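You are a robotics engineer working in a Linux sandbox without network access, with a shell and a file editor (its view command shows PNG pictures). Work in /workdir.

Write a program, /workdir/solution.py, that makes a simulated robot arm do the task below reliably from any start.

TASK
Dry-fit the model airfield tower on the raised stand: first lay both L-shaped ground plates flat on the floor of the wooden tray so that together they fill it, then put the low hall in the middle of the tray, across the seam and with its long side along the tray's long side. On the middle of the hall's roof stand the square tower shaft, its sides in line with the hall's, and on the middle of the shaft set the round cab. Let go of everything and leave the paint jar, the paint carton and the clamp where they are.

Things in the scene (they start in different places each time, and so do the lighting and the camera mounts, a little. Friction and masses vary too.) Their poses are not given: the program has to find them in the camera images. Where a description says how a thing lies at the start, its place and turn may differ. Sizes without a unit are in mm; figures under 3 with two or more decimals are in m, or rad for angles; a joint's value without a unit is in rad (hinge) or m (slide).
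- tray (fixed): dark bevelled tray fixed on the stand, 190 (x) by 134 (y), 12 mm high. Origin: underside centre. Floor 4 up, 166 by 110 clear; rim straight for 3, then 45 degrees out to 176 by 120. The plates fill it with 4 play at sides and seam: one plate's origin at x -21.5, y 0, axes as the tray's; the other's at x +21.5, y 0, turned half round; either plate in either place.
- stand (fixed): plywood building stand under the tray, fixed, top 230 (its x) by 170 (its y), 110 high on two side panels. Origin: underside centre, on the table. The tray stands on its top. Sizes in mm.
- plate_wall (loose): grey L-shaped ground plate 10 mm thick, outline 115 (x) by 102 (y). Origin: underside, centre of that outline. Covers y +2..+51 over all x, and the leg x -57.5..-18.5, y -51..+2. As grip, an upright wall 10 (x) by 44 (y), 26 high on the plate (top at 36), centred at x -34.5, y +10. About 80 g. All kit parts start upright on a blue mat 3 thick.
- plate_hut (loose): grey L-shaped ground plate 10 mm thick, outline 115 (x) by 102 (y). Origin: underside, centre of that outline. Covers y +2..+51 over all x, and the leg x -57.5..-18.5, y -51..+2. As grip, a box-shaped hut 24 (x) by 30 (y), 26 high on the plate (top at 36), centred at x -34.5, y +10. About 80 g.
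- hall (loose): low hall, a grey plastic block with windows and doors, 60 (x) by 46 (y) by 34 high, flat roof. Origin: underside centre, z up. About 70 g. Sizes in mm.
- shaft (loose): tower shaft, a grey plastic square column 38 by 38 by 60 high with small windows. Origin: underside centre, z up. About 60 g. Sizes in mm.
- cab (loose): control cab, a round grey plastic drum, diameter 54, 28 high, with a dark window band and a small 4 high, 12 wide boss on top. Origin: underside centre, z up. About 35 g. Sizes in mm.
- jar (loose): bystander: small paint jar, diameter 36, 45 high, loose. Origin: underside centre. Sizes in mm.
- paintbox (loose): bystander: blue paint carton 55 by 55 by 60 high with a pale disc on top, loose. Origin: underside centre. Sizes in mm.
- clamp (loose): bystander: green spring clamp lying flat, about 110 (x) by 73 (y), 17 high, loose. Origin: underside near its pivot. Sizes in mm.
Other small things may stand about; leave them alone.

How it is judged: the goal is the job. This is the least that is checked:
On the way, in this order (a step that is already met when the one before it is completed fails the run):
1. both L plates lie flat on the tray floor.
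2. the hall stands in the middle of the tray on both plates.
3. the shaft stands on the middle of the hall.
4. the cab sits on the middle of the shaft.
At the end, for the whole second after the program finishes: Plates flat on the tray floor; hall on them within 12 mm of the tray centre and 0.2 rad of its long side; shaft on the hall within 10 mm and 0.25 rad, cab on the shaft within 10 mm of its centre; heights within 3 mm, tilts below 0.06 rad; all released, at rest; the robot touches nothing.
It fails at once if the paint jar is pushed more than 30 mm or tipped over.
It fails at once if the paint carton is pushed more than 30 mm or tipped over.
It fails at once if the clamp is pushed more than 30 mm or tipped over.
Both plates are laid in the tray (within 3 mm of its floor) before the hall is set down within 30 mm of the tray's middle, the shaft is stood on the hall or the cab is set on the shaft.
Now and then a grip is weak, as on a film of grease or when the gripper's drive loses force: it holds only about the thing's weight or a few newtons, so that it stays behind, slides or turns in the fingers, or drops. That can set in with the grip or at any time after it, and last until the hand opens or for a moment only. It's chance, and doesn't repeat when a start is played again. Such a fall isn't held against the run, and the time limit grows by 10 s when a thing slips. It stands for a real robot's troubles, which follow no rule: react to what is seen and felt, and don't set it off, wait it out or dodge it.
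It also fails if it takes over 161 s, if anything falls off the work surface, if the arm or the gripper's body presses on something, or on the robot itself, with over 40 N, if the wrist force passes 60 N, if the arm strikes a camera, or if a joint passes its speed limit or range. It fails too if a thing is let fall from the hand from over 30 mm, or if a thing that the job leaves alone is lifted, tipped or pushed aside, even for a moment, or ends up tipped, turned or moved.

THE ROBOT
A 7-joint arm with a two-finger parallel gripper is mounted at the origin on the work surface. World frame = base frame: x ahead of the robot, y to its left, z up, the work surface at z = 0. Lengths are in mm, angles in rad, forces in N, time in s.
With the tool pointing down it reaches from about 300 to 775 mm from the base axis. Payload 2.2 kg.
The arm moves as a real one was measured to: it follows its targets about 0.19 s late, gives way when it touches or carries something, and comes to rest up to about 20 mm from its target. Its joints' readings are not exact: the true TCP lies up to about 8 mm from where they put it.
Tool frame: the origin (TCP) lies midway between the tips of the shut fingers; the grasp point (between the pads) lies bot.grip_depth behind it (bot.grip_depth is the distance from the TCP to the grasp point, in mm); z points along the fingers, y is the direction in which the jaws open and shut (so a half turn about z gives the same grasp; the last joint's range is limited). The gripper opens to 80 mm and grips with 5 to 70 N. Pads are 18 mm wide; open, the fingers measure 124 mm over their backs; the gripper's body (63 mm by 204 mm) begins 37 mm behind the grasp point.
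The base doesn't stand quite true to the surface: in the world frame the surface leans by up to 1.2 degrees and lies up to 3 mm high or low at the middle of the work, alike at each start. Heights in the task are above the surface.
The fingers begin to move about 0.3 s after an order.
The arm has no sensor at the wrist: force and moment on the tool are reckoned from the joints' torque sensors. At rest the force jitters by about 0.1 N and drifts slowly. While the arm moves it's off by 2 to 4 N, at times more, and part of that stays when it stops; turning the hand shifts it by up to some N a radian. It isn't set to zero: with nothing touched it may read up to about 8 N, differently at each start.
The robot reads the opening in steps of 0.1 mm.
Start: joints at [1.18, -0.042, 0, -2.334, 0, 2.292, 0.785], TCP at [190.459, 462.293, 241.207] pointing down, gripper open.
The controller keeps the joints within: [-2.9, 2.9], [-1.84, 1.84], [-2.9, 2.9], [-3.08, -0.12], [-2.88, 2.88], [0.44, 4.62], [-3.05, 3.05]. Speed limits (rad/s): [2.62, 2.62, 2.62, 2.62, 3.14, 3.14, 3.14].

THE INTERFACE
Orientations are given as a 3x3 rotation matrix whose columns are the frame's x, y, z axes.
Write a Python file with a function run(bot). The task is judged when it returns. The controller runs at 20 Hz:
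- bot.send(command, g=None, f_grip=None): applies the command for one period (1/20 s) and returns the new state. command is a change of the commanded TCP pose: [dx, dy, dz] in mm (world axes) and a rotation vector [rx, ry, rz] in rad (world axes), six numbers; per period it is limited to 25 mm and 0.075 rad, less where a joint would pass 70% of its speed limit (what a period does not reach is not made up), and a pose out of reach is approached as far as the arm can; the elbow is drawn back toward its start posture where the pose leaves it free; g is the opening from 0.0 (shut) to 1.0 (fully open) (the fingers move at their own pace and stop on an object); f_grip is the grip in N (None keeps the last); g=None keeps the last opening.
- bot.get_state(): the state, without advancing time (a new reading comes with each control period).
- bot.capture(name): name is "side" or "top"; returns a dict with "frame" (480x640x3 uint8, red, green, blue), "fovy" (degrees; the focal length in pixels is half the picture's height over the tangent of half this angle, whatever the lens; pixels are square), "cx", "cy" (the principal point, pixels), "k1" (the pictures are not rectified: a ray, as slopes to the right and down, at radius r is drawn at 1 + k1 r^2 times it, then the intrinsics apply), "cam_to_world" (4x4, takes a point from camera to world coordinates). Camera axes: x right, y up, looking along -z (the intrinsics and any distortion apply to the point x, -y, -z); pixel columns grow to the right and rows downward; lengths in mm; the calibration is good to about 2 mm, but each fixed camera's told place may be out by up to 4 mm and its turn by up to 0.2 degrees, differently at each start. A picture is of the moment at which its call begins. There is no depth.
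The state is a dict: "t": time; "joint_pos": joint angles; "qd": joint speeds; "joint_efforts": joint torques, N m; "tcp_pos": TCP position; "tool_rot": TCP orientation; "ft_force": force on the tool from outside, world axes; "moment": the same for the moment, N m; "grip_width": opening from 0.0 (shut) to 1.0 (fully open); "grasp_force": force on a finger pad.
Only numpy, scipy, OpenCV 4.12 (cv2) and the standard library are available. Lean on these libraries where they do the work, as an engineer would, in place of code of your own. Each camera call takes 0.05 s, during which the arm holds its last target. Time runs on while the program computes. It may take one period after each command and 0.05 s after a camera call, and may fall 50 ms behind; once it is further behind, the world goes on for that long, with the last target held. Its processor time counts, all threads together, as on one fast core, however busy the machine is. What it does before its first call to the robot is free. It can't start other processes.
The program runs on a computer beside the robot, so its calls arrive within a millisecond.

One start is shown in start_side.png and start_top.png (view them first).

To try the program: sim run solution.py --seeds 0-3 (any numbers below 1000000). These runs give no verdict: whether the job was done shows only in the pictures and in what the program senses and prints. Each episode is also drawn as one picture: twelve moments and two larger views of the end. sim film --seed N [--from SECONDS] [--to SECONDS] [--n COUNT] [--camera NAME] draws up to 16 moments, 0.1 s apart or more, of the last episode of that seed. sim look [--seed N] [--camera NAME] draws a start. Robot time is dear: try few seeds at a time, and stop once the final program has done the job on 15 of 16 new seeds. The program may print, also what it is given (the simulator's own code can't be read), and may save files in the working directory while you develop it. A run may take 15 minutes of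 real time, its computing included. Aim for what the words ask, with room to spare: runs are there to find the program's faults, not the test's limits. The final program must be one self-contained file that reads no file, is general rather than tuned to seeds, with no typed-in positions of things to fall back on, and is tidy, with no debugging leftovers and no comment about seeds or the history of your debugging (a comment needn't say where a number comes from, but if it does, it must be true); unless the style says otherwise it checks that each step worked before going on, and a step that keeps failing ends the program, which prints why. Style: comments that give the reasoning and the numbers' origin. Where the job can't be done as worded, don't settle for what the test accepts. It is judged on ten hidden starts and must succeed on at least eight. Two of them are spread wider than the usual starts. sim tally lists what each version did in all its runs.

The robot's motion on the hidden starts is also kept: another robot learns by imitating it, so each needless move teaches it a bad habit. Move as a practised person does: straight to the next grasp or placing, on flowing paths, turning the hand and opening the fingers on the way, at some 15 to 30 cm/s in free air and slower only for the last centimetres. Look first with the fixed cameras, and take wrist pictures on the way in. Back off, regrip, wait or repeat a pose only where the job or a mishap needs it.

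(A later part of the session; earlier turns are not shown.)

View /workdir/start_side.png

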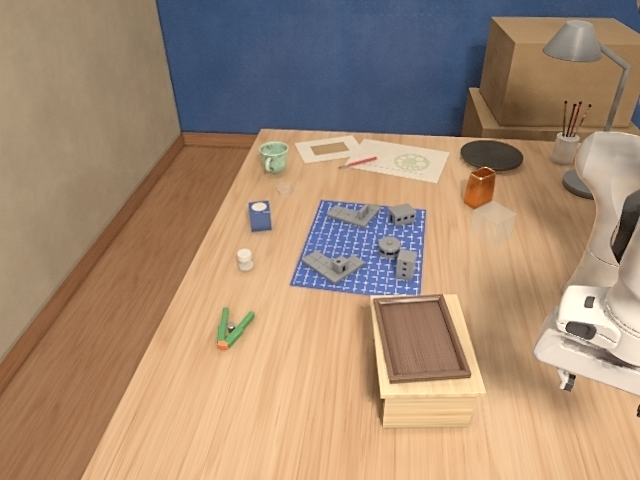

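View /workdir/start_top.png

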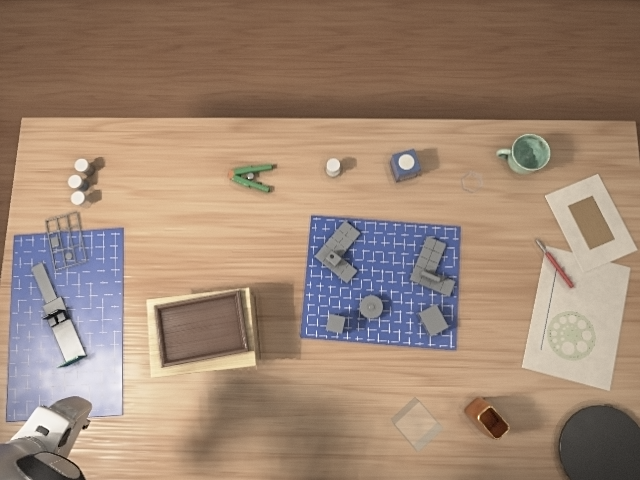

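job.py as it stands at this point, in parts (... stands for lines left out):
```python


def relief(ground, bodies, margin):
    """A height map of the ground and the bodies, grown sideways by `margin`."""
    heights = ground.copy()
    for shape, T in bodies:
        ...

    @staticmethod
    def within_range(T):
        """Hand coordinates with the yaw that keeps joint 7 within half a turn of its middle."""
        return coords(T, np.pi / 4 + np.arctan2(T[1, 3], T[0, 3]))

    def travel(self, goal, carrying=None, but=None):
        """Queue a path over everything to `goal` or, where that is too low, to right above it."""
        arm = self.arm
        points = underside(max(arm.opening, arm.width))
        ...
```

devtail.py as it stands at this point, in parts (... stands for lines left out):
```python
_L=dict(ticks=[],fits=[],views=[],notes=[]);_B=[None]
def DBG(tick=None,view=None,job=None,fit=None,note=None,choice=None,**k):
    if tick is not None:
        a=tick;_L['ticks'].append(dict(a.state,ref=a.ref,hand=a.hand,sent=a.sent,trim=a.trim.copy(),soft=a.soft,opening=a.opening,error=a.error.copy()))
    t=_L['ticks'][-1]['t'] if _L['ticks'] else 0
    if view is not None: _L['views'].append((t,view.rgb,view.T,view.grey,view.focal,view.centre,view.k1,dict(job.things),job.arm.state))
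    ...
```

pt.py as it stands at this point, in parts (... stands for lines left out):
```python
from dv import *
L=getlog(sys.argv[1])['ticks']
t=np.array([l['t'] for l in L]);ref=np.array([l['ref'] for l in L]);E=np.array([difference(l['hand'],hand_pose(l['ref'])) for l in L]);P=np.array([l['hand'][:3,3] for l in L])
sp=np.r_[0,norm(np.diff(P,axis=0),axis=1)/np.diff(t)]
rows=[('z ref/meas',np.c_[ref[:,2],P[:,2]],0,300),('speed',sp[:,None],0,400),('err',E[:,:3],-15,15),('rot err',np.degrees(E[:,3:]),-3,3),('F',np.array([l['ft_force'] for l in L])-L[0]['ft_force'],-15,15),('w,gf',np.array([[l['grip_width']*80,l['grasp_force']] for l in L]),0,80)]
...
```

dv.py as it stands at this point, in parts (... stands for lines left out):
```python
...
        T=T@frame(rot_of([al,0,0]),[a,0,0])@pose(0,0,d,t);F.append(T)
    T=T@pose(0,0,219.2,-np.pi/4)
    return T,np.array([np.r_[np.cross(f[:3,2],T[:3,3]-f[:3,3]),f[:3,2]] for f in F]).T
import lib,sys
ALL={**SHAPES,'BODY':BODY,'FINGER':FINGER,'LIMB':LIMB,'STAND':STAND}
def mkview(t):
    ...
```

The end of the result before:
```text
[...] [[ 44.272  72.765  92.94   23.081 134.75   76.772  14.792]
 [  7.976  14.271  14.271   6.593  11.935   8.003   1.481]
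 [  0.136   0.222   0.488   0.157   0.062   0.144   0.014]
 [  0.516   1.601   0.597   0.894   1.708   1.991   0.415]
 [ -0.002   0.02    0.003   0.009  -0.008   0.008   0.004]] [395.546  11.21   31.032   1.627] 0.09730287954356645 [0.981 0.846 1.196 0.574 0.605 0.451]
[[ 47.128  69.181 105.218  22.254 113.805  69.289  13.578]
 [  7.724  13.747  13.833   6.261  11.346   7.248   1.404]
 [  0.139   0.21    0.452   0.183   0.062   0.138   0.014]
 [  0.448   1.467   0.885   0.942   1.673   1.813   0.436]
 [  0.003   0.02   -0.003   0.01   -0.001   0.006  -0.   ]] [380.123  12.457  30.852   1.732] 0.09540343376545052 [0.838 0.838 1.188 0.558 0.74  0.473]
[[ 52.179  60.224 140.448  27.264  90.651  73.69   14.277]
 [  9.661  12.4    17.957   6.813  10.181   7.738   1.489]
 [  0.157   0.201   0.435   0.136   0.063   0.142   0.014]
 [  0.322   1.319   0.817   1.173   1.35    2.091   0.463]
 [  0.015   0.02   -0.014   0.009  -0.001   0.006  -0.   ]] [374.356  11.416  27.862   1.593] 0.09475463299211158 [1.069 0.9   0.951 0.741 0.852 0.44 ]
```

```bash
cd /workdir; export OMP_NUM_THREADS=1; python3 - <<'E'
s=open('arm.py').read()
a=s.index("        # Lead each joint");b=s.index("        step[:3] /=")
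s=s[:a]+'''        # Lead each joint by what it will trail, and correct what is left by PI feedback. The
        # integral rests while the hand may touch something (`soft`), so that it builds up no force.
        J = self.jacobian()
        rate, accel, behind = (np.linalg.pinv(J) @ np.c_[speed, gain, miss]).T
        lead = J @ (LAG * rate + INERTIA * accel + FRICTION * np.tanh((rate + NUDGE * behind) / GAINS[4]) + SAG)
        limit = np.array([4, 4, 4, 0.015, 0.015, 0.015])
        if not self.soft:
            self.trim += np.repeat(GAINS[:2],3) * DT * miss.clip(-limit, limit)
        step = difference(nudged(hand_pose(self.ref), lead + self.trim + np.repeat(GAINS[2:4],3) * miss), self.sent)
'''+s[b:]
s=s.replace("    def covers(self):",'''    def jacobian(self):
        joints = self.joint_frames()
        return np.c_[np.cross(joints[:, :3, 2], self.hand[:3, 3] - joints[:, :3, 3]), joints[:, :3, 2]].T

    def covers(self):''')
s=s.replace("self.trim = np.zeros(6)","self.trim = -self.jacobian() @ SAG")
s=s.replace("INERTIA = 0.01","INERTIA = np.full(7,0.01)\nNUDGE=np.zeros(7)\nSAG=np.zeros(7)\nGAINS=np.zeros(5)")
open('arm.py','w').write(s)
s=open('tune.py').read()
s=s.replace("P=np.load('sur.npy')","PS=[np.load(f) for f in sorted(glob.glob('sur*.npy'))]")
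s=s.replace("M,J,P,.025","M,J,s.P,.025")
a=s.index("def sim(");b=s.index("if __name__")
s=s[:a]+'''def sim(x,show=False):
    lib.LAG[:]=x[:7];lib.INERTIA[:]=[x[7]]*4+[x[8]]*3;lib.FRICTION[:]=x[[9,10,9,10,11,11,12]];lib.GAINS[:]=x[13:18];lib.NUDGE[:]=x[[18,19,18,19,20,20,20]];lib.SAG[:]=[0,x[21],0,x[22],0,x[23],0]
    f=Fake();a=Arm(f);out=[];prev=np.zeros(6);rows=[]
    for k,(X,Y,Z,yaw) in enumerate([(568,-252,23,-.4),(640,120,135,.3),(400,-380,25,-1.6),(450,250,150,1),(620,300,20,.1),(650,-270,140,-1.5),(420,60,20,0),(450,-280,200,-1.),(350,300,35,1),(630,-280,200,0)]):
        f.P=PS[k//2]
        e=a.end;a.line(e+[0,0,35,0,0,0],180);g=np.array([X,Y,Z,0,0,yaw])
        if k%2==0: a.line(g+[0,0,45,0,0,0]);a.line(g+[0,0,14,0,0,0],150);a.line(g,50);m=16
        else: a.line(g+[3,-3,35,0,0,0]);a.line(g+[3,-3,26,0,0,0],100);a.line(g+[0,0,14,0,0,0],40);a.line(g,25);m=24
        n=round(a.left/DT)+10
        for i in range(n):
            a.tick();E=difference(a.hand,hand_pose(a.due[0]))*[1,1,1,100,100,100]
            out+=[E*(1 if i>n-m else .2),(E-prev)*(2 if i>n-m else 1)];prev=E;rows.append(E)
        if show: print(np.abs(rows[-m:]).max(0).round(1),np.abs(rows[-n:]).max(0).round(1))
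    return np.r_[np.ravel(out),(x-x0)/sc*2]
x0=np.r_[.07,.135,.06,.135,.115,.16,.095,.01,.006,.002,.004,.0075,.014,2,1.5,.3,.4,.03,1,3,4,-.01,-.005,0];sc=np.r_[[.02]*7,.003,.003,.002,.002,.003,.004,1,1,.15,.2,.015,2,2,2,.01,.01,.005]
'''+s[b:]
open('tune.py','w').write(s)
E
sh mk.sh; python3 tune.py
```

```text
[3.2 2.  1.6 0.4 0.9 0.6] [4.6 5.5 4.7 2.5 1.9 2.6]
[1.6 0.6 1.1 0.6 0.8 0.2] [6.3 3.8 5.1 1.1 1.3 1.2]
[2.3 1.8 1.1 0.6 0.8 1.5] [6.5 4.6 4.6 1.4 1.5 1.5]
[3.2 2.1 1.4 0.3 0.5 0.5] [4.6 6.  5.5 1.6 1.8 1.5]
[2.6 1.2 2.2 0.7 0.6 0.6] [8.2 4.5 6.4 1.7 1.3 1.7]
[5.5 2.2 4.  0.4 0.8 0.5] [7.1 5.  5.3 1.  1.8 1. ]
[3.4 3.6 4.5 0.6 0.4 0.9] [ 5.2 15.8  6.2  1.8  1.3  2.5]
[3.3 2.5 2.6 0.6 1.  1.4] [6.5 4.3 6.2 0.9 1.7 2.7]
[1.1 2.1 2.6 0.5 0.3 1.6] [4.8 4.1 4.9 2.2 2.7 2.4]
[7.1 3.6 3.2 0.3 0.7 0.5] [7.1 6.  9.7 0.7 1.8 1.9]
4002.758898164423
[1.5 0.9 2.1 0.8 0.8 1.1] [5.3 5.8 4.  2.5 2.  2.6]
[1.4 1.  1.2 0.7 1.2 0.5] [8.1 5.4 6.8 1.2 1.5 1.2]
[0.6 0.4 1.4 0.1 0.7 0.5] [6.4 5.7 4.6 1.3 1.2 1.4]
[0.5 1.1 0.9 0.3 0.5 0.2] [5.8 5.8 4.3 1.7 1.6 1.4]
[1.  1.2 0.9 0.7 0.6 0.7] [7.4 4.1 6.6 1.8 1.4 2.2]
[0.8 0.6 0.8 0.4 1.  0.5] [6.8 5.2 3.5 1.1 1.7 1.4]
[0.8 1.4 2.6 0.7 0.5 0.5] [ 6.7 14.6  4.6  2.   1.3  1.7]
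[0.9 0.8 1.1 0.4 1.1 0.8] [4.3 3.9 4.7 0.8 1.3 1.8]
[0.6 0.7 1.5 0.4 0.6 0.9] [4.2 3.1 4.9 1.9 2.  1.3]
[2.  0.8 2.9 0.2 0.8 0.5] [4.3 4.7 5.8 0.7 1.2 2. ]
[ 0.0843  0.1383  0.0779  0.1397  0.1035  0.17    0.1026  0.0104  0.0088  0.0012  0.0071  0.009   0.0167  0.2305  0.974   0.5066  0.3706  0.0309  1.0035  4.3652  3.4653 -0.0211 -0.0077 -0.0032] 1738.6268558607826
```

```bash
cd /workdir; cat > arm.py <<'E'


# ---------------------------------------------------------------- the arm

DT = 0.05
FAST, TURN_RATE = 270.0, 1.2        # mm/s and rad/s in free air
GRIP = 35.0                         # N; the parts weigh under 1 N
FLIP = np.diag([1.0, -1, -1, 1])    # tool frame <-> hand frame, which has z up like the parts
# Link lengths a, d and twists of a Franka arm (modified Denavit-Hartenberg); they reproduce the TCP readings.
LINKS = [(0, 333, 0), (0, 0, -90), (0, 316, 90), (82.5, 0, 90), (-82.5, 384, -90), (0, 0, 90), (88, 0, 90)]
LINK_FRAMES = [frame(rot_of([np.radians(twist), 0, 0]), [a, 0, 0]) @ pose(z=d) for a, d, twist in LINKS]
# After a dead time of two periods each joint trails its target by so much per unit speed (s) and
# acceleration (s^2), and by dry friction and sag (rad). These and the feedback gains were tuned
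# on a model fitted to logged moves.
LAG = np.array([0.085, 0.138, 0.078, 0.14, 0.105, 0.17, 0.1])
INERTIA = 0.01
FRICTION = np.array([0.0012, 0.0065, 0.0012, 0.0065, 0.009, 0.009, 0.016])
SAG = np.array([0, -0.02, 0, -0.008, 0, -0.003, 0])
# In pictures and on touching, the fingers are typically this far from where the joints put them.
READING_ERROR = np.array([-4.0, 0.0, -3.0])

# The hand and arm as things that hide parts from the cameras, a few mm oversize.
BODY = Shape([(box(52, 212), 43, 140), (disc(120, 8), 115, 400)], step=500)
FINGER = Shape([(box(26, 20, 0, 7), -3, 18), (box(28, 28, 0, 12), 18, 46)], step=500)
LIMB = Shape([(disc(200, 8), -70, 440)], step=500)


def coords(T, near):
    """A hand pose as x, y, z, tilt about x and y, and the yaw nearest to `near`."""
    tilt = np.cross(UP, T[:3, 2]) / np.sinc(np.arccos(T[2, 2].clip(-1, 1)) / np.pi)
    return np.r_[T[:3, 3], tilt[:2], near + wrap(yaw_of(rot_of(-tilt) @ T[:3, :3]) - near)]


def hand_pose(c):
    return frame(rot_of([c[3], c[4], 0]), c[:3]) @ pose(yaw=c[5])


def raised(c, height):
    return c + [0, 0, height, 0, 0, 0]


def last_joint(c):
    """Joint 7 for a downward hand: it makes up the difference between bearing and yaw."""
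    return np.pi / 4 + np.arctan2(c[1], c[0]) - c[5]


def within_range(T):
    """Hand coordinates with the yaw that keeps joint 7 within half a turn of its middle."""
    return coords(T, np.pi / 4 + np.arctan2(T[1, 3], T[0, 3]))


class Arm:
    """Follows queued straight moves, which a 0.6 s moving average rounds into one flowing path."""

    WINDOW = np.hanning(14)[1:-1] / np.hanning(14).sum()

    def __init__(self, bot):
        self.bot, self.state = bot, bot.get_state()
        self.sent = self.hand
        self.trim = -self.jacobian() @ SAG
        self.opening, self.soft = 80.0, False
        self.forces = deque([self.state["ft_force"]], 6)
        self.ref = within_range(self.hand)
        self.halt()

    @property
    def hand(self):
        return inv(TABLE) @ frame(self.state["tool_rot"], self.state["tcp_pos"] + READING_ERROR) @ FLIP

    @property
    def width(self):
        return 80 * self.state["grip_width"]

    @property
    def end(self):
        """Where the queued moves lead."""
        return self.queue[-1] if self.queue else self.recent[-1]

    @property
    def left(self):
        """Seconds until the queued moves are over."""
        if self.queue:
            return DT * (len(self.queue) + len(self.recent) - 1)
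        return DT * sum(np.any(c != self.end) for c in self.recent)

    def joint_frames(self):
        steps = [link @ pose(yaw=q) for link, q in zip(LINK_FRAMES, self.state["joint_pos"])]
        return np.array(list(itertools.accumulate([inv(TABLE)] + steps, np.matmul))[1:])

    def jacobian(self):
        joints = self.joint_frames()
        return np.c_[np.cross(joints[:, :3, 2], self.hand[:3, 3] - joints[:, :3, 3]), joints[:, :3, 2]].T

    def covers(self):
        hand, joints = self.hand, self.joint_frames()[:, :3, 3]
        covers = [(BODY, hand)] + [(FINGER, hand @ pose(yaw=yaw) @ pose(y=self.width / 2)) for yaw in (0, np.pi)]
        for a, b in ((joints[1], joints[3]), (joints[3], joints[5])):
            covers.append((LIMB, frame(Rotation.align_vectors([b - a], [UP])[0].as_matrix(), a)))
        return covers

    def halt(self):
        """Drop the queued moves and stay where the hand is."""
        self.ref = coords(self.hand, self.ref[5])
        self.queue, self.recent = deque(), deque([self.ref] * len(self.WINDOW), len(self.WINDOW))
        self.speed, self.due = np.zeros(6), deque([self.ref] * 3, 3)

    def brake(self):
        """Drop the queued moves and run out in a fifth of the usual distance."""
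        self.queue.clear()
        self.recent.extend([self.ref + 0.2 * (c - self.ref) for c in self.recent])

    def line(self, goal, speed=FAST):
        start = self.end
        way = goal - start
        turn = max(np.hypot(1.8 * norm(way[3:5]), way[5]), abs(last_joint(goal) - last_joint(start)) / 1.3)
        steps = max(1, round(max(norm(way[:3]) / speed, turn / TURN_RATE) / DT))
        self.queue.extend(np.linspace(start, goal, steps + 1)[1:])

    def tick(self):
        """One control period."""
        miss = difference(hand_pose(self.due[0]), self.hand)
        # Pictures and thinking let the clock run on; a path under way keeps up with it.
        late = round((self.bot.get_state()["t"] - self.state["t"]) / DT) if self.speed.any() else 0
        for _ in range(1 + min(late, 2)):
            self.recent.append(self.queue.popleft() if self.queue else self.recent[-1])
            ref = self.recent[-1] + self.WINDOW @ (np.array(self.recent) - self.recent[-1])
            speed = difference(hand_pose(ref), hand_pose(self.ref)) / DT
            gain, self.ref, self.speed = (speed - self.speed) / DT, ref, speed
            self.due.append(ref)

        # Lead each joint by what it will trail, and correct what is left by PI feedback. The integral
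        # rests at speed, where errors pass by themselves, and where the hand may touch something.
        J = self.jacobian()
        rate, accel, behind = (np.linalg.pinv(J) @ np.c_[speed, gain, miss]).T
        lead = J @ (LAG * rate + INERTIA * accel + FRICTION * np.tanh((rate + 3.5 * behind) / 0.03) + SAG)
        if norm(speed[:3]) < 70 and not self.soft:
            self.trim += 1.2 * DT * miss
        step = difference(nudged(hand_pose(self.ref), lead + self.trim + 0.45 * miss), self.sent)
        step[:3] /= max(1, norm(step[:3]) / 24)     # the controller would cut off more without telling
        step[3:] /= max(1, norm(step[3:]) / 0.072)
        self.sent = nudged(self.sent, step)
        self.state = self.bot.send((step.reshape(2, 3) @ TABLE[:3, :3].T).ravel(), self.opening / 80, GRIP)
        self.forces.append(self.state["ft_force"])
        DBG(tick=self)

    def run(self, left=0.0, watch=None):
        """Follow the queued moves through free air until `left` seconds of them remain."""
        while self.left > left + 1e-6:
            self.tick()
            # The force reading wanders by a few N as the arm moves, and tracking errs by about 10 mm.
            if (norm(self.forces[-1] - np.median(self.forces, axis=0)) > 16
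                    or norm(self.hand[:3, 3] - self.due[0][:3]) > 22 + 0.06 * norm(self.speed[:3])):
                self.halt()
                raise Mishap("the hand was held up on its way")
            if watch:
                watch()

    def wait(self, done, limit):
        """Keep control running until done() or for `limit` seconds; returns done()."""
        for _ in range(round(limit / DT)):
            if done():
                break
            self.tick()
        return done()

    def on_target(self, mm, rad):
        miss = difference(hand_pose(self.end), self.hand)
        return norm(miss[:2]) < mm and abs(miss[5]) < rad

    def touch_down(self, goal):
        """Sink towards `goal` until something holds the hand up, and stay there.

        Joint friction alone can hold the hand some 3 mm above its path and shows as about 4 N,
        so only a stall with 6 mm of lag counts as contact.
        """
        self.line(goal, 32)
        free = np.median(self.forces, axis=0)[2]
        heights = deque([self.hand[2, 3]], 4)
        while self.left:
            self.tick()
            heights.append(self.hand[2, 3])
            self.soft = heights[-1] - goal[2] < 24
            stalled = heights[0] - heights[-1] < 0.8 and heights[-1] - self.due[0][2] > 6
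            if stalled or min(f[2] for f in list(self.forces)[-2:]) - free > 14:
                break
        self.halt()

    def release(self):
        """Open the jaws a finger's breadth; returns once they are clear of the part."""
        clear = min(self.opening - 4, self.width + 6)
        self.wait(lambda: self.width > clear, 1.2)
        self.soft = False
E
cat > job.py <<'E'


# ---------------------------------------------------------------- planning

# Ways to grip: centre (x, y), hand yaw in the part's frame, width between the pads, lowest and
# highest fingertip level, and a cost in seconds. A plate is best held across its x: its weight
# then lies in line with the jaws and cannot swing it about them.
GRIPS = {
    "plate_wall": [(-34.5, 10, np.pi / 2, 10, 20, 25, 0), (-34.5, 10, 0, 44, 20, 25, 5)],
    "plate_hut": [(-34.5, 10, np.pi / 2, 24, 20, 25, 0), (-34.5, 10, 0, 30, 20, 25, 2)],
    "hall": [(0, 0, 0, 46, 14, 22, 0), (0, 0, np.pi / 2, 60, 14, 22, 3)],
    "shaft": [(0, 0, a, 38, 30, 42, 0) for a in (0, np.pi / 2)],
    "cab": [(0, 0, a, 54, 9, 16, 0) for a in np.arange(12) * np.pi / 12],
}
SLACK = 26      # the jaws open this much wider than the part
HOVER = 26      # clearance over whatever is passed: rounding the path's corners takes up to 16 of it
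TRIES = 5


def opening_for(width):
    return min(80.0, width + SLACK)


def underside(opening):
    """Points on the underside of the fingers, the gripper's body and the wrist, in the hand frame."""
    fingers = [(x, side * (opening / 2 + y), z) for x in (-9, 9) for side in (-1, 1)
               for y, z in ((0, 0), (12, 0), (22, 20))]
    body = [(x, y, 45.8) for x in (-24, 0, 24) for y in np.linspace(-102, 102, 15)]
    return np.array(fingers + body + [(x, y, z) for x, y in disc(170, 12) for z in (135, 300)])


def cells(points):
    index = np.round((points[..., :2] - GRID[0, 0]) / CELL).astype(int).clip(0, np.array(GRID.shape[:2]) - 1)
    return index[..., 0], index[..., 1]


def relief(ground, bodies, margin):
    """A height map of the ground and the bodies, grown sideways by `margin`."""
    heights = ground.copy()
    for shape, T in bodies:
        for corners in shape.corners:
            corners, patch = apply(T, corners), np.zeros_like(heights)
            hull = cv2.convexHull(np.c_[cells(corners)[::-1]].astype(np.int32))
            np.maximum(heights, cv2.fillConvexPoly(patch, hull, corners[:, 2].max()), heights)
    size = 2 * round(margin / CELL) + 1
    return cv2.dilate(heights, cv2.getStructuringElement(cv2.MORPH_ELLIPSE, (size, size)))


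def taut_path(start, goal, points, heights):
    """Waypoints from start to goal: straight in plan, and from the side a string drawn taut
    over the levels at which `points` (hand frame) clear the height map."""
    share = np.linspace(0, 1, 31)
    path = np.linspace(start, goal, len(share))
    for c in path:
        at = apply(hand_pose(c), points)
        c[2] += max(0, (heights[cells(at)] + HOVER - at[:, 2]).max())
    outline = np.vstack([np.c_[share, path[:, 2]], [[0, -1e3], [1, -1e3]]])
    return path[sorted(i for i in ConvexHull(outline).vertices if i < len(share))]


def upright(T):
    return T[2, 2] > 0.8


def on_stand(T):
    return T[2, 3] > STAND_TOP - 20


class Job:
    def __init__(self, bot):
        self.bot = bot
        self.first = {name: View(bot.capture(name)) for name in ("top", "side")}
        self.things, self.mat = survey(*self.first.values())    # where everything last stood
        self.homes = dict(self.things)
        self.arm = Arm(bot)
        # What is to be left alone stands off the mat, so there the ground counts as rising
        # to the height of the paint carton.
        self.off_mat = (ndimage.distance_transform_edt(~self.mat) * CELL).astype(np.float32)
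        self.ground = ((self.off_mat - 25) * 2).clip(MAT_TOP, 60)
        self.built = []
        self.part = None        # the part being fetched or carried
        self.held = None        # its pose in the hand frame, and the width it was gripped at
        self.held_width = None
        self.mishaps = Counter()

    def look(self, camera):
        view = View(self.bot.capture(camera), self.first[camera])
        DBG(view=view, job=self)
        return view

    def heights(self, margin, but=None):
        tray = self.things["tray"]
        return relief(self.ground, [(STAND, tray), (SHAPES["tray"], tray), *solids(self.things, but)], margin)

    # ---- where things belong

    def seats(self, name):
        """The poses in which the part may be built in."""
        tray = self.things["tray"]
        if name in PLATES:
            others = [self.things[n] for n in self.built if n in PLATES and n != name]
            if others:
                return [self.second_seat(others[0])]
            # 2 towards its own end, where the bevel forgives, which leaves more play for the second.
            return [tray @ pose(yaw=yaw) @ pose(-23.5, 0.5, 4) for yaw in (0, np.pi)]
        below, height, ways = {"hall": ("tray", 14, 2), "shaft": ("hall", 34, 4), "cab": ("shaft", 60, 24)}[name]
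        return [self.things[below] @ pose(z=height, yaw=2 * np.pi * k / ways) for k in range(ways)]

    def second_seat(self, first):
        """Midway between the first plate and the rim, and a little nearer the rim for its bevel."""
        tray = self.things["tray"]
        end = tray @ pose(yaw=np.pi * (abs(wrap(yaw_of(first) - yaw_of(tray))) < np.pi / 2))
        x, y = (inv(end) @ first)[:2, 3]
        # Seen from the free end, the second plate's origin may go out to x -25.5, y +4 before
        # it meets the rim, and in to x - 39, y - 4 before it meets the first plate.
        return end @ pose((x - 39 - 25.5) / 2 - 0.5, y / 2 + 0.5, 4, wrap(yaw_of(first) - yaw_of(end), np.pi) / 2)

    def nearest_seat(self, name, T):
        return min(self.seats(name), key=lambda seat: abs(wrap(yaw_of(seat) - yaw_of(T))))

    def in_place(self, name):
        """Whether the part stands where it belongs, with room to spare on the job's tolerances."""
        T = self.things[name]
        off = inv(self.nearest_seat(name, T)) @ T
        level = abs(off[2, 3]) < 2 and off[2, 2] > np.cos(0.03)
        if name in PLATES:      # flat on the floor, and not so far in that the other finds no room
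            return level and -10 < off[0, 3] < 7 and abs(off[1, 3]) < 8 and abs(yaw_of(off)) < 0.1
        return level and norm(off[:2, 3]) < 6.5 and (name == "cab" or abs(yaw_of(off)) < 0.12)

    # ---- choosing the moves

    def crowding(self, at, heights):
        """Cost in seconds of having the hand's points `at`: high for coming within 7 of anything
        known, mild for reaching out over the unknown beyond the mat."""
        low = at[at[:, 2] < 110]
        return (0.5 * (heights[cells(at)] + 7 - at[:, 2]).clip(0).sum()
                + max(0, self.off_mat[cells(low)].max(initial=0) - 45) / 15)

    def duration(self, pick, put):
        """Seconds from here to `pick` and on to `put`, plus a penalty for nearing joint 7's limit."""
        legs = np.diff([self.arm.end, pick, put], axis=0)
        return (np.hypot(norm(legs[:, :2], axis=1) / FAST, legs[:, 5] / TURN_RATE).sum()
                + 20 * sum(max(0, abs(last_joint(c)) - 2.5) for c in (pick, put)))

    def choose(self, names, seats_of):
        """The quickest safe way to move one of the parts to one of its seats:
        (name, hand coordinates at the part, width, seat)."""
        options = []
        for name in names:
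            T, heights, seats = self.things[name], self.heights(6, name), seats_of(name)
            for x, y, angle, width, low, high, cost in GRIPS[name]:
                # Grip low, unless a neighbour needs the gripper's body higher.
                points = underside(opening_for(width))
                crowding, z = min((self.crowding(apply(T @ pose(x, y, z, angle), points), heights)
                                   + 0.05 * (z - low), z) for z in np.linspace(low, high, 4))
                for grip in (pose(x, y, z, angle), pose(x, y, z, angle + np.pi)):
                    pick = within_range(T @ grip)
                    # The cab is round: a few turns of it are choice enough.
                    for seat in seats[::2] if name == "cab" else seats:
                        hand = seat @ grip
                        # Jaws that point at the side camera hide the part behind the gripper's body.
                        sight = self.first["side"].T[:2, 3] - hand[:2, 3]
                        hidden = (hand[:2, 1] @ sight) ** 2 / (sight @ sight)
                        total = cost + crowding + 1.5 * hidden + self.duration(pick, within_range(hand))
                        options.append((total, name, pick, width, seat))
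        best = min(options, key=lambda option: option[0])
        DBG(choice=best)
        return best[1:]

    def choose_righting(self, name):
        """A move, in the form `choose` gives, that turns a fallen block a quarter turn towards
        upright: gripped with the hand leaning 45 degrees one way, set on the mat leaning the other."""
        T, shape, heights = self.things[name], SHAPES[name], self.heights(6, name)
        axes = [np.cross(T[:3, 2], UP)] if T[2, 2] > -0.7 else [T[:3, 1], -T[:3, 1]]
        room = ndimage.distance_transform_edt(self.mat & (heights <= MAT_TOP)) * CELL
        spot = GRID[np.unravel_index((room.clip(0, 80) - 0.1 * abs(norm(GRID, axis=2) - 520)).argmax(), room.shape)]
        options = []
        for axis, flip, yaw in itertools.product(axes, (0, np.pi), np.arange(16) * np.pi / 8):
            axis = axis * [1, 1, 0] / norm(axis[:2])
            width = np.ptp(apply(T, shape.hull) @ axis)
            lean = rot_of(-np.pi / 4 * axis) @ pose(yaw=np.arctan2(-axis[0], axis[1]) + flip)[:3, :3]
            hand = frame(lean, apply(T, shape.middle) + 6 * UP) @ pose(z=-self.bot.grip_depth)
            seat = lying(shape, pose(yaw=yaw)[:3, :3] @ rot_of(np.pi / 2 * axis) @ T[:3, :3], *spot, MAT_TOP)
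            put = seat @ inv(T) @ hand
            # The arm leans its hand most easily with the wrist about 420 from the base axis.
            cost = (self.crowding(apply(put, underside(80)), heights) + abs(norm(apply(put, 320 * UP)[:2]) - 420) / 30
                    + sum(abs(last_joint(within_range(h))) for h in (hand, put)))
            options.append((cost + self.duration(within_range(hand), within_range(put)), within_range(hand), width, seat))
        return (name, *min(options, key=lambda option: option[0])[1:])

    def next_move(self):
        """The next move, and whether it builds the part in."""
        due = [n for n in PLATES if n not in self.built] or [BLOCKS[len(self.built) - 2]]
        # After a mishap loose parts may lie on the stand: clear away all but the one that is due.
        strays = sorted((n for n in PLATES + BLOCKS if n not in self.built and on_stand(self.things[n])),
                        key=lambda n: -self.things[n][2, 3])
        clearing = len(strays) > 1 or bool(strays) and strays[0] not in due
        names = strays[:1] or due
        if not upright(self.things[names[0]]):
            return self.choose_righting(names[0]), False
        return self.choose(names, (lambda n: [self.homes[n]]) if clearing else self.seats), not clearing

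    # ---- moving

    def travel(self, goal):
        """Queue a path over everything to `goal` or, where that is too low, to right above it."""
        arm, carried = self.arm, self.part if self.held is not None else None
        points = underside(max(arm.opening, arm.width))
        if carried:
            points = np.vstack([points, apply(self.held, SHAPES[carried].points[::3])])
        path = taut_path(arm.end, goal, points, self.heights(22, carried))
        if path[0][2] > arm.end[2] + 1:
            arm.line(path[0], 180)
        for waypoint in path[1:]:
            arm.line(waypoint)

    def pick(self, at, width):
        arm, name = self.arm, self.part
        if norm(at[:3] - arm.end[:3]) < 15 and abs(at[5] - arm.end[5]) < 0.1 and arm.width > width + 4:
            arm.line(at, 50)    # a regrip on the spot
        else:
            self.travel(raised(at, 45))
            arm.line(raised(at, 14), 150)
            arm.line(at, 50)
            arm.run(max(1.4, arm.left - 1.0))
            arm.opening = opening_for(width)
        arm.run(0.25)           # the fingers take 0.3 s to start
        arm.opening = 0.0
        arm.run(0.05)
        self.check_last()       # the arm is out of the cameras' way, and still while the jaws close
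        firm = arm.wait(lambda: arm.state["grasp_force"] > 0.7 * GRIP, 1.2)
        DBG(note=("gripped", name, arm.width, arm.state["grasp_force"], difference(arm.hand, hand_pose(at))))
        if name in PLATES and not self.built and abs(arm.width - (34 - width)) < 2:
            # Wall (10) and hut (24) were taken for each other; the plates differ in nothing else.
            for poses in (self.things, self.homes):
                poses.update(zip(PLATES, [poses[n] for n in PLATES[::-1]]))
            name, width = PLATES[1 - PLATES.index(name)], 34 - width
        if abs(arm.width - width) > 4:
            raise Mishap(f"the jaws stopped at {arm.width:.1f} mm, not {width:.0f}")
        # The jaws centre the part and square it with themselves.
        held, planned = inv(arm.hand) @ self.things[name], inv(hand_pose(at)) @ self.things[name]
        self.part, self.held_width = name, arm.width
        self.held = frame(planned[:3, :3], [held[0, 3], planned[1, 3], held[2, 3]])
        self.pick_hand = arm.hand   # DBG
        arm.halt()
        if not firm:
            raise WeakGrip("the grip is weak")

    def feel_part(self):
        """The jaws close on where a part was."""
        if self.arm.width < self.held_width - 4:
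            self.held = None
            self.arm.brake()
            raise Mishap("it slipped out of the hand")

    def feel_grip(self):
        """A grip that fades just after lifting is best renewed. Later on the seat is as near
        as any safe place, and the look before placing shows what the part has done."""
        self.feel_part()
        moved = norm((self.arm.hand @ self.held - self.things[self.part])[:3, 3])
        if self.arm.state["grasp_force"] < 0.3 * GRIP and moved < 70:
            self.arm.brake()
            raise WeakGrip("the grip went weak")

    def over(self, seat, height):
        """Hand coordinates that hold the part `height` above the seat."""
        return coords(pose(z=height) @ seat @ inv(self.held), self.arm.end[5])

    def sight(self, reach):
        """Correct the part's pose in the hand from a side picture (the arm hides it from above).
        One camera gives no depth, so the height stays as the grip and the joints tell it."""
        arm, name = self.arm, self.part
        covers, greys, guess = arm.covers(), solids(self.things, name), arm.hand @ self.held
        view = self.look("side")
        grid = [span(reach, 1.5), span(reach, 1.5), [0], [0], [0], span(0.04, 0.02) if PERIOD[name] else [0]]
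        T, score = search([view], name, guess, grid, covers, greys)
        sigma = np.array([6, 6, 0.1, 0.004, 0.004, 0.03])
        if score < SEEN + 0.05 or norm(difference(T, guess)[:2]) > 9:
            # Further off than the arm's errors explain: it may have slid down between the pads.
            slid, better = search([view], name, guess, [span(6, 2), span(4, 2), -np.arange(0, 26, 1.5), *grid[3:]],
                                  covers, greys)
            if better > score - 0.02:
                T, sigma[:3] = slid, (3, 3, 15)
        T, score = refine([view], name, T, sigma, covers, greys, guess)
        DBG(fit=(name, view, T, covers, greys, guess), cal=(name, self.pick_hand, arm.hand, guess, T), note=("sight", name, score, difference(T, guess) * [1, 1, 1, 57, 57, 57]))
        if score > SEEN:
            self.held = inv(arm.hand) @ T
        return score > SEEN

    def carry(self, seat, height):
        arm = self.arm
        arm.line(raised(arm.end, 18), 120)
        self.travel(within_range(pose(z=height + 6) @ seat @ inv(self.held)))
        arm.line(self.over(seat, height), 120)

    def lower(self, seat):
        """Set the part down; returns how far above the seat it seems to have stopped."""
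        self.arm.touch_down(self.over(seat, -16))
        self.feel_part()
        T = self.arm.hand @ self.held
        DBG(note=("down", self.part, difference(T, seat) * [1, 1, 1, 57, 57, 57]))
        return T[2, 3] - seat[2, 3]

    def let_go(self, T):
        self.things[self.part], self.held = T, None
        self.arm.opening = opening_for(self.arm.width)
        self.arm.release()

    def build_in(self, seat):
        arm, name = self.arm, self.part
        sill = 10 if name in PLATES else 0      # a plate must be in line before it passes the rim or its mate
        self.carry(seat, sill + 20)
        arm.run(0.2, self.feel_grip)
        # If it cannot be made out even after a fresh grip, the light is to blame and the joints must do.
        if not self.sight(12) and self.mishaps[name] < 2:
            raise Mishap("it does not sit in the hand as it was gripped")
        for again in (False, True):
            arm.line(self.over(seat, sill + 6), 50)
            if name in PLATES:
                arm.run(0.25, self.feel_part)
                arm.wait(lambda: arm.on_target(1.5, 0.015), 0.8)
            high = self.lower(seat)
            caught = high > (5 if name in PLATES else np.inf)
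            if not caught:      # it stands on the seat's level, which fixes the depth for the picture
                self.held[2, 3] -= high
            self.sight(6)
            T = arm.hand @ self.held
            if again or not caught and (name in PLATES or norm(difference(T, seat)[:2]) < 4.5):
                break
            arm.soft = False
            arm.line(raised(arm.end, sill + 6 - caught * high + 2), 60)
        self.let_go(pose(*T[:2, 3], seat[2, 3], yaw_of(T)))
        if caught:
            raise Mishap("it stopped short of the tray's floor")
        self.built.append(name)

    def set_down(self, seat):
        """Put the part on open ground, where a few mm do not matter."""
        arm = self.arm
        if norm((arm.hand @ self.held - seat)[:2, 3]) > 40:
            self.carry(seat, 20)
        arm.line(self.over(seat, 4), 80)
        arm.run(0.55, self.feel_part)
        self.lower(seat)
        self.let_go(seat)

    # ---- checking and recovering

    def check_last(self):
        """Measure the part built in last, for the next one to go by, and see that it is in place."""
        if not self.built:
            return
        name = self.built[-1]
        views, covers, greys = [self.look("top"), self.look("side")], self.arm.covers(), solids(self.things, name)
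        T, score = settle(views, name, self.things[name], 8, 0.06, covers, greys)
        DBG(fit=(name, views[0], T, covers, greys, self.things[name]), note=("check", name, score, greyness_of(views, name, T, covers + greys), difference(T, self.things[name])[:2], "off", (inv(self.nearest_seat(name, T)) @ T)[:2, 3], 57 * yaw_of(inv(self.nearest_seat(name, T)) @ T)))
        DBG(fit=(name, views[1], T, covers, greys, self.things[name]))
        self.things[name] = T
        if score < SEEN - 0.03 or not self.in_place(name):
            self.part = name
            raise Mishap("it is not where it was put")

    def rise(self, height):
        self.arm.line(raised(self.arm.end, height), 180)

    def glance(self):
        """Find the part near where it last stood, without taking the arm out of the way."""
        name, covers = self.part, self.arm.covers() + [(STAND, self.things["tray"])]
        last, greys = self.things[name], solids(self.things, name)
        if on_stand(last) or not upright(last):
            return False
        views = [self.look("top"), self.look("side")]
        whole = Edges(views[1], name, last, 1).count
        if Edges(views[1], name, last, 1, covers, greys).count < 0.7 * whole:
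            return False
        T, score = max((settle(views, name, pose(*shift) @ last, 12, 0.21, covers, greys)
                        for shift in [(0, 0), *disc(36, 6)]), key=lambda fit: fit[1])
        DBG(fit=(name, views[1], T, covers, greys, last), note=("glance", name, score, greyness_of(views, name, T, covers + greys), difference(T, last)))
        if score < 0.47 or greyness_of(views, name, T, covers + greys) < 0.75:
            return False
        self.things[name] = T
        return True

    def review(self):
        """Draw the arm back out of both cameras' way and take stock of every part."""
        arm = self.arm
        bearing = np.clip(np.arctan2(arm.end[1], arm.end[0]), -0.25, 0.25)
        # Across its bearing the gripper's body hides least from above.
        yaw = min((bearing, bearing + np.pi), key=lambda yaw: abs(yaw - arm.end[5]))
        self.travel(np.array([315 * np.cos(bearing), 315 * np.sin(bearing), 290, 0, 0, yaw]))
        arm.run()
        views, covers = [self.look("top"), self.look("side")], arm.covers()
        lost = {self.part: self.things.pop(self.part)}
        for name in PLATES + BLOCKS:
            if name in self.things:
                hiding = covers + [(STAND, self.things["tray"])] * (not on_stand(self.things[name]))
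                greys = solids(self.things, name)
                T, score = settle(views, name, self.things[name], 9, 0.12, hiding, greys)
                DBG(note=("still", name, score, greyness_of(views, name, T, hiding + greys)))
                self.things[name] = T
                if score < SEEN or greyness_of(views, name, T, hiding + greys) < 0.75:
                    lost[name] = self.things.pop(name)
        for name in sorted(lost, key=(PLATES + BLOCKS).index):
            self.things[name] = self.find(views, covers, name, lost[name])
        plates, self.built = sorted(PLATES, key=lambda n: n not in self.built), []
        for name in plates:
            self.built += [name] * bool(self.in_place(name))
        for count, name in enumerate(BLOCKS, 2):
            self.built += [name] * bool(len(self.built) == count and self.in_place(name))
        DBG(note=("built", self.built))

    def find(self, views, covers, name, last):
        """Search for a part that may have fallen: where it last stood, wherever something grey
        has appeared, and all over the tray, where grey on grey shows only by its edges."""
        top, shape, tray, greys = views[0], SHAPES[name], self.things["tray"], solids(self.things)
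        before = greyness(self.first["top"]) * ~outline_mask(top, solids(self.homes), 3)
        fresh = greyness(top) * ~outline_mask(top, greys + covers, 1) * (1 - cv2.dilate(before, np.ones((3, 3))))
        fresh = cv2.morphologyEx(fresh, cv2.MORPH_OPEN, np.ones((3, 3), np.uint8))
        levels = relief(self.mat * np.float32(MAT_TOP), [(TRAY_FLOOR, tray), *greys], 0)
        stand = relief(0 * levels, [(STAND, tray)], 0) > 0

        def hiding(T):
            return covers + [(STAND, tray)] * (not on_stand(T))

        def rated(T, score):
            return T, score * min(1, greyness_of(views, name, T, hiding(T) + greys) / 0.85) ** 2

        def block_at(x, y, level):
            return [rated(*best_turn(views, name, lying(shape, rest, x, y, level), 12, hiding(pose(z=level)), greys))
                    for rest in RESTS[name]]

        fits = [rated(*settle(views, name, last, 12, 0.21, hiding(last), greys))]
        for level, region in ((MAT_TOP, norm(GRID, axis=2) < 820), (STAND_TOP + 8, stand)):
            if name in PLATES:
                _, x, y, yaw = match(top.plan(fresh, level + 10), region, L_OUTLINE, np.radians(np.arange(0, 360, 6)))
                for z in (STAND_TOP + 4, STAND_TOP + 14) if level > MAT_TOP else (MAT_TOP * self.mat[cells(np.array([x, y]))],):
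                    fits.append(rated(*settle(views, name, pose(x, y, z, yaw), 12, 0.15, hiding(pose(z=z)), greys)))
            else:
                for spot in blobs(top.plan(fresh, level + 30), region, 3):
                    fits += block_at(*spot, max(levels[cells(spot)], STAND_TOP) if level > MAT_TOP
                                     else MAT_TOP * self.mat[cells(spot)])
        if name in BLOCKS and max(score for _, score in fits) < 0.46:
            for spot in apply(tray, list(itertools.product(span(66, 22), span(44, 22), [0]))):
                level = np.median(levels[cells(spot[:2] + disc(24, 8))])
                fits += block_at(*spot[:2], level)
        DBG(note=("fits", sorted([round(float(s), 2) for _, s in fits])[::-1][:8]))
        # It may lean on the rim or on another part: free all six freedoms of the best few.
        fits = sorted(fits, key=lambda fit: -fit[1])[:4]
        for T, score in fits[:]:
            leaning, better = rated(*loosen(views, name, T, hiding(T), greys))
            lifted = np.abs(apply(leaning, shape.hull)[:, 2] - apply(T, shape.hull)[:, 2]).max()
            DBG(note=("loose", score, better, lifted))
            if lifted > 4.5:
                fits.append((leaning, better - 0.02))
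        T, score = max(fits, key=lambda fit: fit[1])
        DBG(fit=(name, views[0], T, covers, greys, last), note=("found", name, score, T[:3, 3], T[:3, 2] * 10))
        DBG(fit=(name, views[1], T, covers, greys, last))
        if score < SEEN or name in PLATES and not upright(T):
            raise Failure(f"the {name} is lost, or lies so that it cannot be gripped")
        return T

    def recover(self, mishap):
        arm = self.arm
        if self.held is not None:
            self.set_down(self.things[self.part] if isinstance(mishap, WeakGrip) else self.homes[self.part])
            if isinstance(mishap, WeakGrip):
                return          # it is back where it was, between the open jaws
        arm.opening = max(arm.opening, opening_for(max(arm.width, self.held_width or 0)))
        arm.release()
        if arm.end[2] < 100:
            self.rise(100 - arm.end[2])
            arm.run(0.1)
        if not self.glance():
            self.review()

    def step(self):
        (self.part, at, width, seat), building = self.next_move()
        self.pick(at, width)
        if building:
            # The check made while gripping has measured the part that this one goes by.
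            self.build_in(self.nearest_seat(self.part, seat))
        else:
            self.set_down(seat)
            self.recover(None)
        if len(self.built) == 5:
            self.rise(70)
            self.arm.run(0.1)
            self.check_last()

    def build(self):
        mishap = None
        while len(self.built) < 5 or mishap:
            try:
                if mishap:
                    self.recover(mishap)
                    mishap = None
                else:
                    self.step()
            except Mishap as problem:
                mishap = problem
                print(f"{self.part}: {mishap}")
                self.mishaps[self.part] += 1
                if self.mishaps[self.part] >= TRIES:
                    raise Failure(f"{TRIES} tries with the {self.part} failed") from mishap
        self.arm.run()


def run(bot):
    try:
        Job(bot).build()
        print("The tower is built.")
    except Failure as failure:
        print("Stopped:", failure)
E
python3 - <<'E'
s=open('vis.py').read()
s=s.replace("import deque","import Counter, deque").replace("least_squares, ","")
s=s.replace('''def DBG''','''class WeakGrip(Mishap):
    """The part is still between the jaws, but they have lost their force."""


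def DBG''')
s=s.replace('''SEEN = 0.3
''','''TRAY_FLOOR = Shape([(box(166, 110), 0, 4)], step=100)
# The ways a block can lie: upright, on a side, upside down.
QUARTER_X, QUARTER_Y = rot_of([np.pi / 2, 0, 0]), rot_of([0, np.pi / 2, 0])
RESTS = {name: [np.eye(3), QUARTER_X, QUARTER_X @ QUARTER_X] + [QUARTER_Y] * (name == "hall") for name in BLOCKS}
# Edge score from which a part counts as seen: right fits scored 0.35 to 0.7, an empty place about 0.2.
SEEN = 0.3


def lying(shape, rot, x, y, level):
    """The pose of a shape turned by `rot`, with its middle over (x, y) and its lowest point on `level`."""
    return frame(rot, np.r_[np.array([x, y]) - (rot @ shape.middle)[:2], level - (shape.hull @ rot[2]).min()])
''')
a=s.index("def best_turn");b=s.index("def align")
s=s[:a]+'''def best_turn(views, name, T, reach, covers=(), greys=()):
    """Like settle, but with nothing known of the turn about the vertical."""
    period = PERIOD[name] if abs(T[2, 2]) > 0.7 else 2 * np.pi
    spans = [span(reach, 2), span(reach, 2), [0], [0], [0], span(0.2, 0.05) if period else [0]]
    pivot = pose(*apply(T, SHAPES[name].middle))
    T, _ = max((search(views, name, pivot @ pose(yaw=yaw) @ inv(pivot) @ T, spans, covers, greys)
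                for yaw in np.arange(0, max(period, 0.1) - 0.01, np.pi / 8)), key=lambda fit: fit[1])
    return settle(views, name, T, 3, 0.06, covers, greys)


def loosen(views, name, T, covers, greys):
    """Fit all six freedoms of a thing that may lean on something."""
    for _ in range(2):
        T, _ = search(views, name, T, [span(5, 2.5), span(5, 2.5), span(9, 3), span(0.15, 0.05), span(0.15, 0.05), [0]],
                      covers, greys)
        T, score = refine(views, name, T, np.array([9, 9, 9, 0.1, 0.1, 0.1]), covers, greys)
    return T, score


def outline_mask(view, bodies, grow):
    mask = np.zeros(view.luma.shape, np.uint8)
    for shape, T in bodies:
        mask |= view.silhouette(shape, T)
    return cv2.dilate(mask, np.ones((3, 3), np.uint8), iterations=grow) > 0


def greyness_of(views, name, T, covers):
    """How much of what should be the part is the kit's grey, in the view where that is least."""
    shares = []
    for view in views:
        inside = cv2.erode(view.silhouette(SHAPES[name], T), np.ones((3, 3), np.uint8)) > 0
        inside &= ~outline_mask(view, covers, 1)
        if inside.sum() > 30:
            shares.append(greyness(view)[inside].mean())
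    return min(shares, default=1.0)


def blobs(plan, region, most):
    """Middles of the thickest patches in a plan view, of those 22 to 72 across."""
    depth = ndimage.gaussian_filter(ndimage.distance_transform_edt(plan > 0.5), 1) * CELL
    depth *= region * (ndimage.maximum_filter(depth, 15) < 36)
    spots = []
    while depth.max() > 11 and len(spots) < most:
        spots.append(GRID[np.unravel_index(depth.argmax(), depth.shape)])
        depth[norm(GRID - spots[-1], axis=2) < 40] = 0
    return spots


'''+s[b:]
a=s.index("    near_mat = cv2");b=s.index("    if len(fits) < len(BLOCKS)")
s=s[:a]+'''    between = (things[PLATES[0]][:2, 3] + things[PLATES[1]][:2, 3]) / 2
    region = (cv2.dilate(mat.astype(np.uint8), np.ones((9, 9), np.uint8)) > 0) & (norm(GRID - between, axis=2) < 330)
    fits = [[best_turn(views, name, pose(*spot, MAT_TOP), 12, covers, solids(things)) for name in BLOCKS]
            for spot in blobs(top.plan(grey, MAT_TOP + 30), region, 7)]
'''+s[b:]
s=s.replace("# The blocks are what else is grey and at least 22 across on the mat.","# The blocks are what else is grey on the mat.")
s=s.replace('turns = span(turn, 0.03) if name != "cab" else [0]','turns = [0] if name == "cab" and abs(T[2, 2]) > 0.7 else span(turn, 0.03)')
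s=s.replace('"tray": Shape','"tray": Shape').replace('"cab": 0.0}','"cab": 0.0}')
open('vis.py','w').write(s)
s=open('devtail.py').read()
s=s.replace(",error=a.error.copy()",",due=a.due[0],error=READING_ERROR")
open('devtail.py','w').write(s)
s=open('pt.py').read()
s=s.replace("hand_pose(l['ref'])","hand_pose(l['due'])")
open('pt.py','w').write(s)
E
sed -i 's/^import lib,sys/import lib,sys\nfrom scipy.optimize import least_squares/' dv.py; sed -i 's/^import vis/import lib as vis/' t1.py; sh mk.sh; python3 t1.py | grep -A1 sc | cut -c1-120; sim run dev.py --seeds 5-6
```

```text
  sc [0.57 0.61 0.71 0.59 0.65] | [0.43 0.42 0.71] [0.59 0.28 0.43] [0.42 0.65 0.44]
t 2.08 0.035003465 0.095047355 [-1.38 -2.17 -0.65 -0.12  0.07  0.02]
  sc [0.61 0.65 0.67 0.66 0.58] | [0.42 0.34 0.67] [0.66 0.34 0.4 ] [0.37 0.58 0.36]
t 1.79 0.025911769 0.090751305 [ 0.58 -3.36 -0.25 -0.17 -0.04 -0.02]
  sc [0.59 0.58 0.7  0.71 0.53] | [0.39 0.4  0.7 ] [0.71 0.36 0.44] [0.37 0.53 0.37]
t 2.34 0.033296984 0.1279992 [-0.05 -0.33 -3.02 -0.04 -0.01  0.05]
  sc [0.63 0.63 0.63 0.73 0.65] | [0.43 0.32 0.63] [0.73 0.34 0.47] [0.4  0.65 0.42]
t 1.77 0.049143154 0.10591326 [-0.33 -0.47 -1.02  0.02  0.05  0.02]
  sc [0.62 0.64 0.74 0.68 0.66] | [0.46 0.37 0.74] [0.68 0.28 0.4 ] [0.36 0.66 0.36]
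t 1.68 0.021663154 0.09178803 [ 0.17 -2.08  0.11 -0.08  0.02  0.07]
  sc [0.6  0.61 0.69 0.66 0.54] | [0.42 0.39 0.69] [0.66 0.31 0.45] [0.37 0.54 0.39]
t 2.17 0.035754383 0.104248114 [ 0.64 -1.01  1.11 -0.07 -0.02  0.1 ]
  sc [0.62 0.57 0.63 0.63 0.61] | [0.37 0.33 0.63] [0.63 0.35 0.43] [0.33 0.61 0.37]
t 2.15 0.040106203 0.124320254 [ 0.53  0.19 -1.66  0.01 -0.   -0.06]
  sc [0.65 0.64 0.74 0.72 0.66] | [0.43 0.41 0.74] [0.72 0.34 0.47] [0.42 0.66 0.35]
t 1.66 0.024635091 0.074867114 [ 0.84 -0.97  0.27 -0.01 -0.03  0.01]
  sc [0.61 0.62 0.69 0.62 0.59] | [0.42 0.36 0.69] [0.62 0.28 0.36] [0.38 0.59 0.34]
t 1.81 0.056977183 0.12493233 [-1.35 -1.61 -1.93 -0.02  0.08  0.16]
  sc [0.56 0.58 0.55 0.65 0.57] | [0.4  0.32 0.55] [0.65 0.38 0.42] [0.38 0.57 0.37]
t 2.32 0.0342006 0.122041345 [-0.64 -1.65 -2.18 -0.1   0.06  0.01]
  sc [0.58 0.61 0.66 0.69 0.52] | [0.41 0.4  0.66] [0.69 0.32 0.46] [0.35 0.52 0.36]
t 2.26 0.023106784 0.089755185 [ 2.21 -1.62 -2.41 -0.07 -0.08 -0.06]
  sc [0.52 0.56 0.65 0.63 0.47] | [0.38 0.34 0.65] [0.63 0.31 0.4 ] [0.37 0.47 0.38]
t 2.37 0.02667046 0.09614953 [-0.25  0.36 -1.18 -0.    0.04  0.05]
seed 5: ran (44.18 s, 1.23 s of it while the program computed)
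  peaks (forces smoothed over 0.04 s; joint_speed as a share of its limit): {'wrist_N': 13.71, 'joint_speed': 0.4}
  printed:
    0.0 choice 5.29 plate_wall [621.  172.4  23.   -0.   -0.    1.5] 10
    4.8 gripped plate_wall 9.81 34.85 [0.1 1.4 1.8 0.  0.  0. ]
    7.0 sight plate_wall 0.60 [ 4.9 -5.2  0.   0.   0.   1.3]
    8.7 down plate_wall [ 1.9 -1.  -0.3  0.  -0.3  0.2]
    8.7 sight plate_wall 0.54 [ 1.4 -4.4  0.   0.  -0.  -0.9]
    9.2 choice 5.82 plate_hut [639.8 303.7  23.    0.   -0.    0.7] 24
    12.4 check plate_wall 0.68 0.99 [-1.1  6.4] off [-1.7  1.7] -1.50
    12.8 gripped plate_hut 23.69 34.85 [ 0.1 -1.2  2.4 -0.   0.  -0. ]
    16.1 sight plate_hut 0.49 [ 2.7 -4.8  0.   0.  -0.  -0.5]
    17.9 down plate_hut [ 1.  -0.2 -0.7  0.1 -0.2  0.1]
    17.9 sight plate_hut 0.49 [-1.7 -0.2  0.   0.  -0.   0.2]
    18.3 choice 4.97 hall [483.3 260.2  25.   -0.    0.   -0.4] 46
    21.6 check plate_hut 0.57 1.00 [1.3 2.3] off [2. 0.] 0.35
    22.0 gripped hall 45.50 34.96 [ 0.2 -1.1  2.  -0.   0.   0. ]
    24.8 sight hall 0.52 [ 0.4 -0.2  0.   0.  -0.   0. ]
    25.9 down hall [ 2.2  0.1  0.2  0.2 -0.1  0.1]
    25.9 sight hall 0.50 [-0.7  2.  -0.   0.   0.   0.5]
    26.4 choice 5.40 shaft [476.5 348.4  33.   -0.   -0.   -0.1] 38
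    29.9 check hall 0.42 1.00 [ 0.3 -2.2] off [ 0.5 -1.7] -0.25
    30.4 gripped shaft 37.57 34.91 [ 0.6 -1.2  2.5 -0.  -0.  -0. ]
    33.2 sight shaft 0.50 [-0.9 -2.4  0.   0.   0.  -0.1]
    34.2 down shaft [0.6 0.2 1.  0.3 0.3 0.1]
    34.2 sight shaft 0.51 [ 0.1 -2.2  0.   0.  -0.  -0. ]
    34.7 choice 3.15 cab [473.5 129.9  12.   -0.   -0.    0.8] 54
    37.6 check shaft 0.29 1.00 [1.1 3.4] off [ 1.9 -1.2] -1.17
    38.0 gripped cab 53.11 34.93 [ 0.3 -0.5  1.6  0.   0.   0. ]
    40.3 sight cab 0.55 [-0.9  1.9 -0.   0.  -0.   0. ]
    41.3 down cab [-0.1 -0.1  1.2  0.   0.5 -0.1]
    41.3 sight cab 0.47 [-0.1 -1.9  0.   0.   0.  -0. ]
    42.6 check cab 0.50 0.83 [1.3 2.7] off [ 1.  -0.7] -0.72
    The tower is built.
    log 16913_43
seed 6: ran (45.73 s, 1.08 s of it while the program computed)
  peaks (forces smoothed over 0.04 s; joint_speed as a share of its limit): {'wrist_N': 11.99, 'joint_speed': 0.41}
  printed:
    0.0 choice 5.70 plate_wall [ 505.8 -131.1   24.7   -0.    -0.     1.6] 10
    5.2 gripped plate_wall 9.70 34.95 [0.8 1.1 0.7 0.  0.  0. ]
    7.3 sight plate_wall 0.54 [-2.1 -1.   0.   0.  -0.  -0.4]
    9.3 down plate_wall [ 1.8  0.5  0.7 -0.3  0.  -0. ]
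    9.3 sight plate_wall 0.58 [ 0.5 -1.7  0.  -0.  -0.  -0.4]
    9.8 choice 6.00 plate_hut [ 558.  -298.8   23.    -0.    -0.     1.7] 24
    13.0 check plate_wall 0.60 0.96 [-0.2  1. ] off [ 0.2 -2. ] -0.25
    13.4 gripped plate_hut 23.69 34.96 [ 0.8  1.7  1.7  0.  -0.   0. ]
    16.8 sight plate_hut 0.41 [-1.6 -0.7  0.  -0.   0.  -0.3]
    18.5 down plate_hut [ 1.5  0.2  0.6 -0.2  0.1 -0.2]
    18.5 sight plate_hut 0.47 [-0.1 -1.1  0.   0.   0.  -0.8]
    18.9 choice 5.63 hall [ 400.3 -213.4   17.    -0.     0.     0.2] 46
    22.3 check plate_hut 0.53 0.94 [0.1 1. ] off [-0.4  1.4] -0.28
    22.8 gripped hall 45.60 34.82 [ 1.1  1.2  1.4  0.  -0.   0. ]
    25.7 sight hall 0.46 [-0.7  1.8 -0.  -0.  -0.  -0. ]
    26.7 down hall [ 2.   0.1  1.4 -0.2 -0.2 -0.1]
    26.7 sight hall 0.52 [ 0.5 -1.6  0.  -0.  -0.  -0.1]
    27.2 choice 3.44 shaft [417.9 -80.8  33.   -0.    0.    0.9] 38
    30.1 check hall 0.38 1.00 [0.2 0.3] off [-0.5 -2.9] -1.38
    30.6 gripped shaft 37.67 34.70 [ 0.3  0.8  1.5  0.   0.  -0. ]
    32.9 sight shaft 0.47 [-0.3  2.8 -0.  -0.  -0.  -0.2]
    33.9 down shaft [ 0.9  0.2  1.6 -0.2  0.1 -0.2]
    33.9 sight shaft 0.48 [ 0.4 -1.1 -0.   0.  -0.  -0.2]
    34.4 choice 5.11 cab [ 370.1 -322.    12.    -0.     0.     0.7] 54
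    38.2 check shaft 0.41 0.86 [0.6 0.2] off [-0.2 -2. ] -0.14
    38.7 gripped cab 53.11 34.93 [1.1 0.8 2.  0.  0.  0. ]
    41.8 sight cab 0.51 [-1.1  0.3 -0.  -0.  -0.  -0. ]
    42.9 down cab [ 0.3 -0.2  1.2 -0.4  0.2 -0.2]
    42.9 sight cab 0.47 [ 0.5 -1.1  0.  -0.  -0.   0. ]
    44.2 check cab 0.53 0.81 [0.8 0.6] off [ 1.4 -1.1] -0.89
    The tower is built.
    log 16916_324
seed 5 drawn, picture: /workdir/pics/film_21_5.png
seed 6 drawn, picture: /workdir/pics/film_21_6.png
2 run
```

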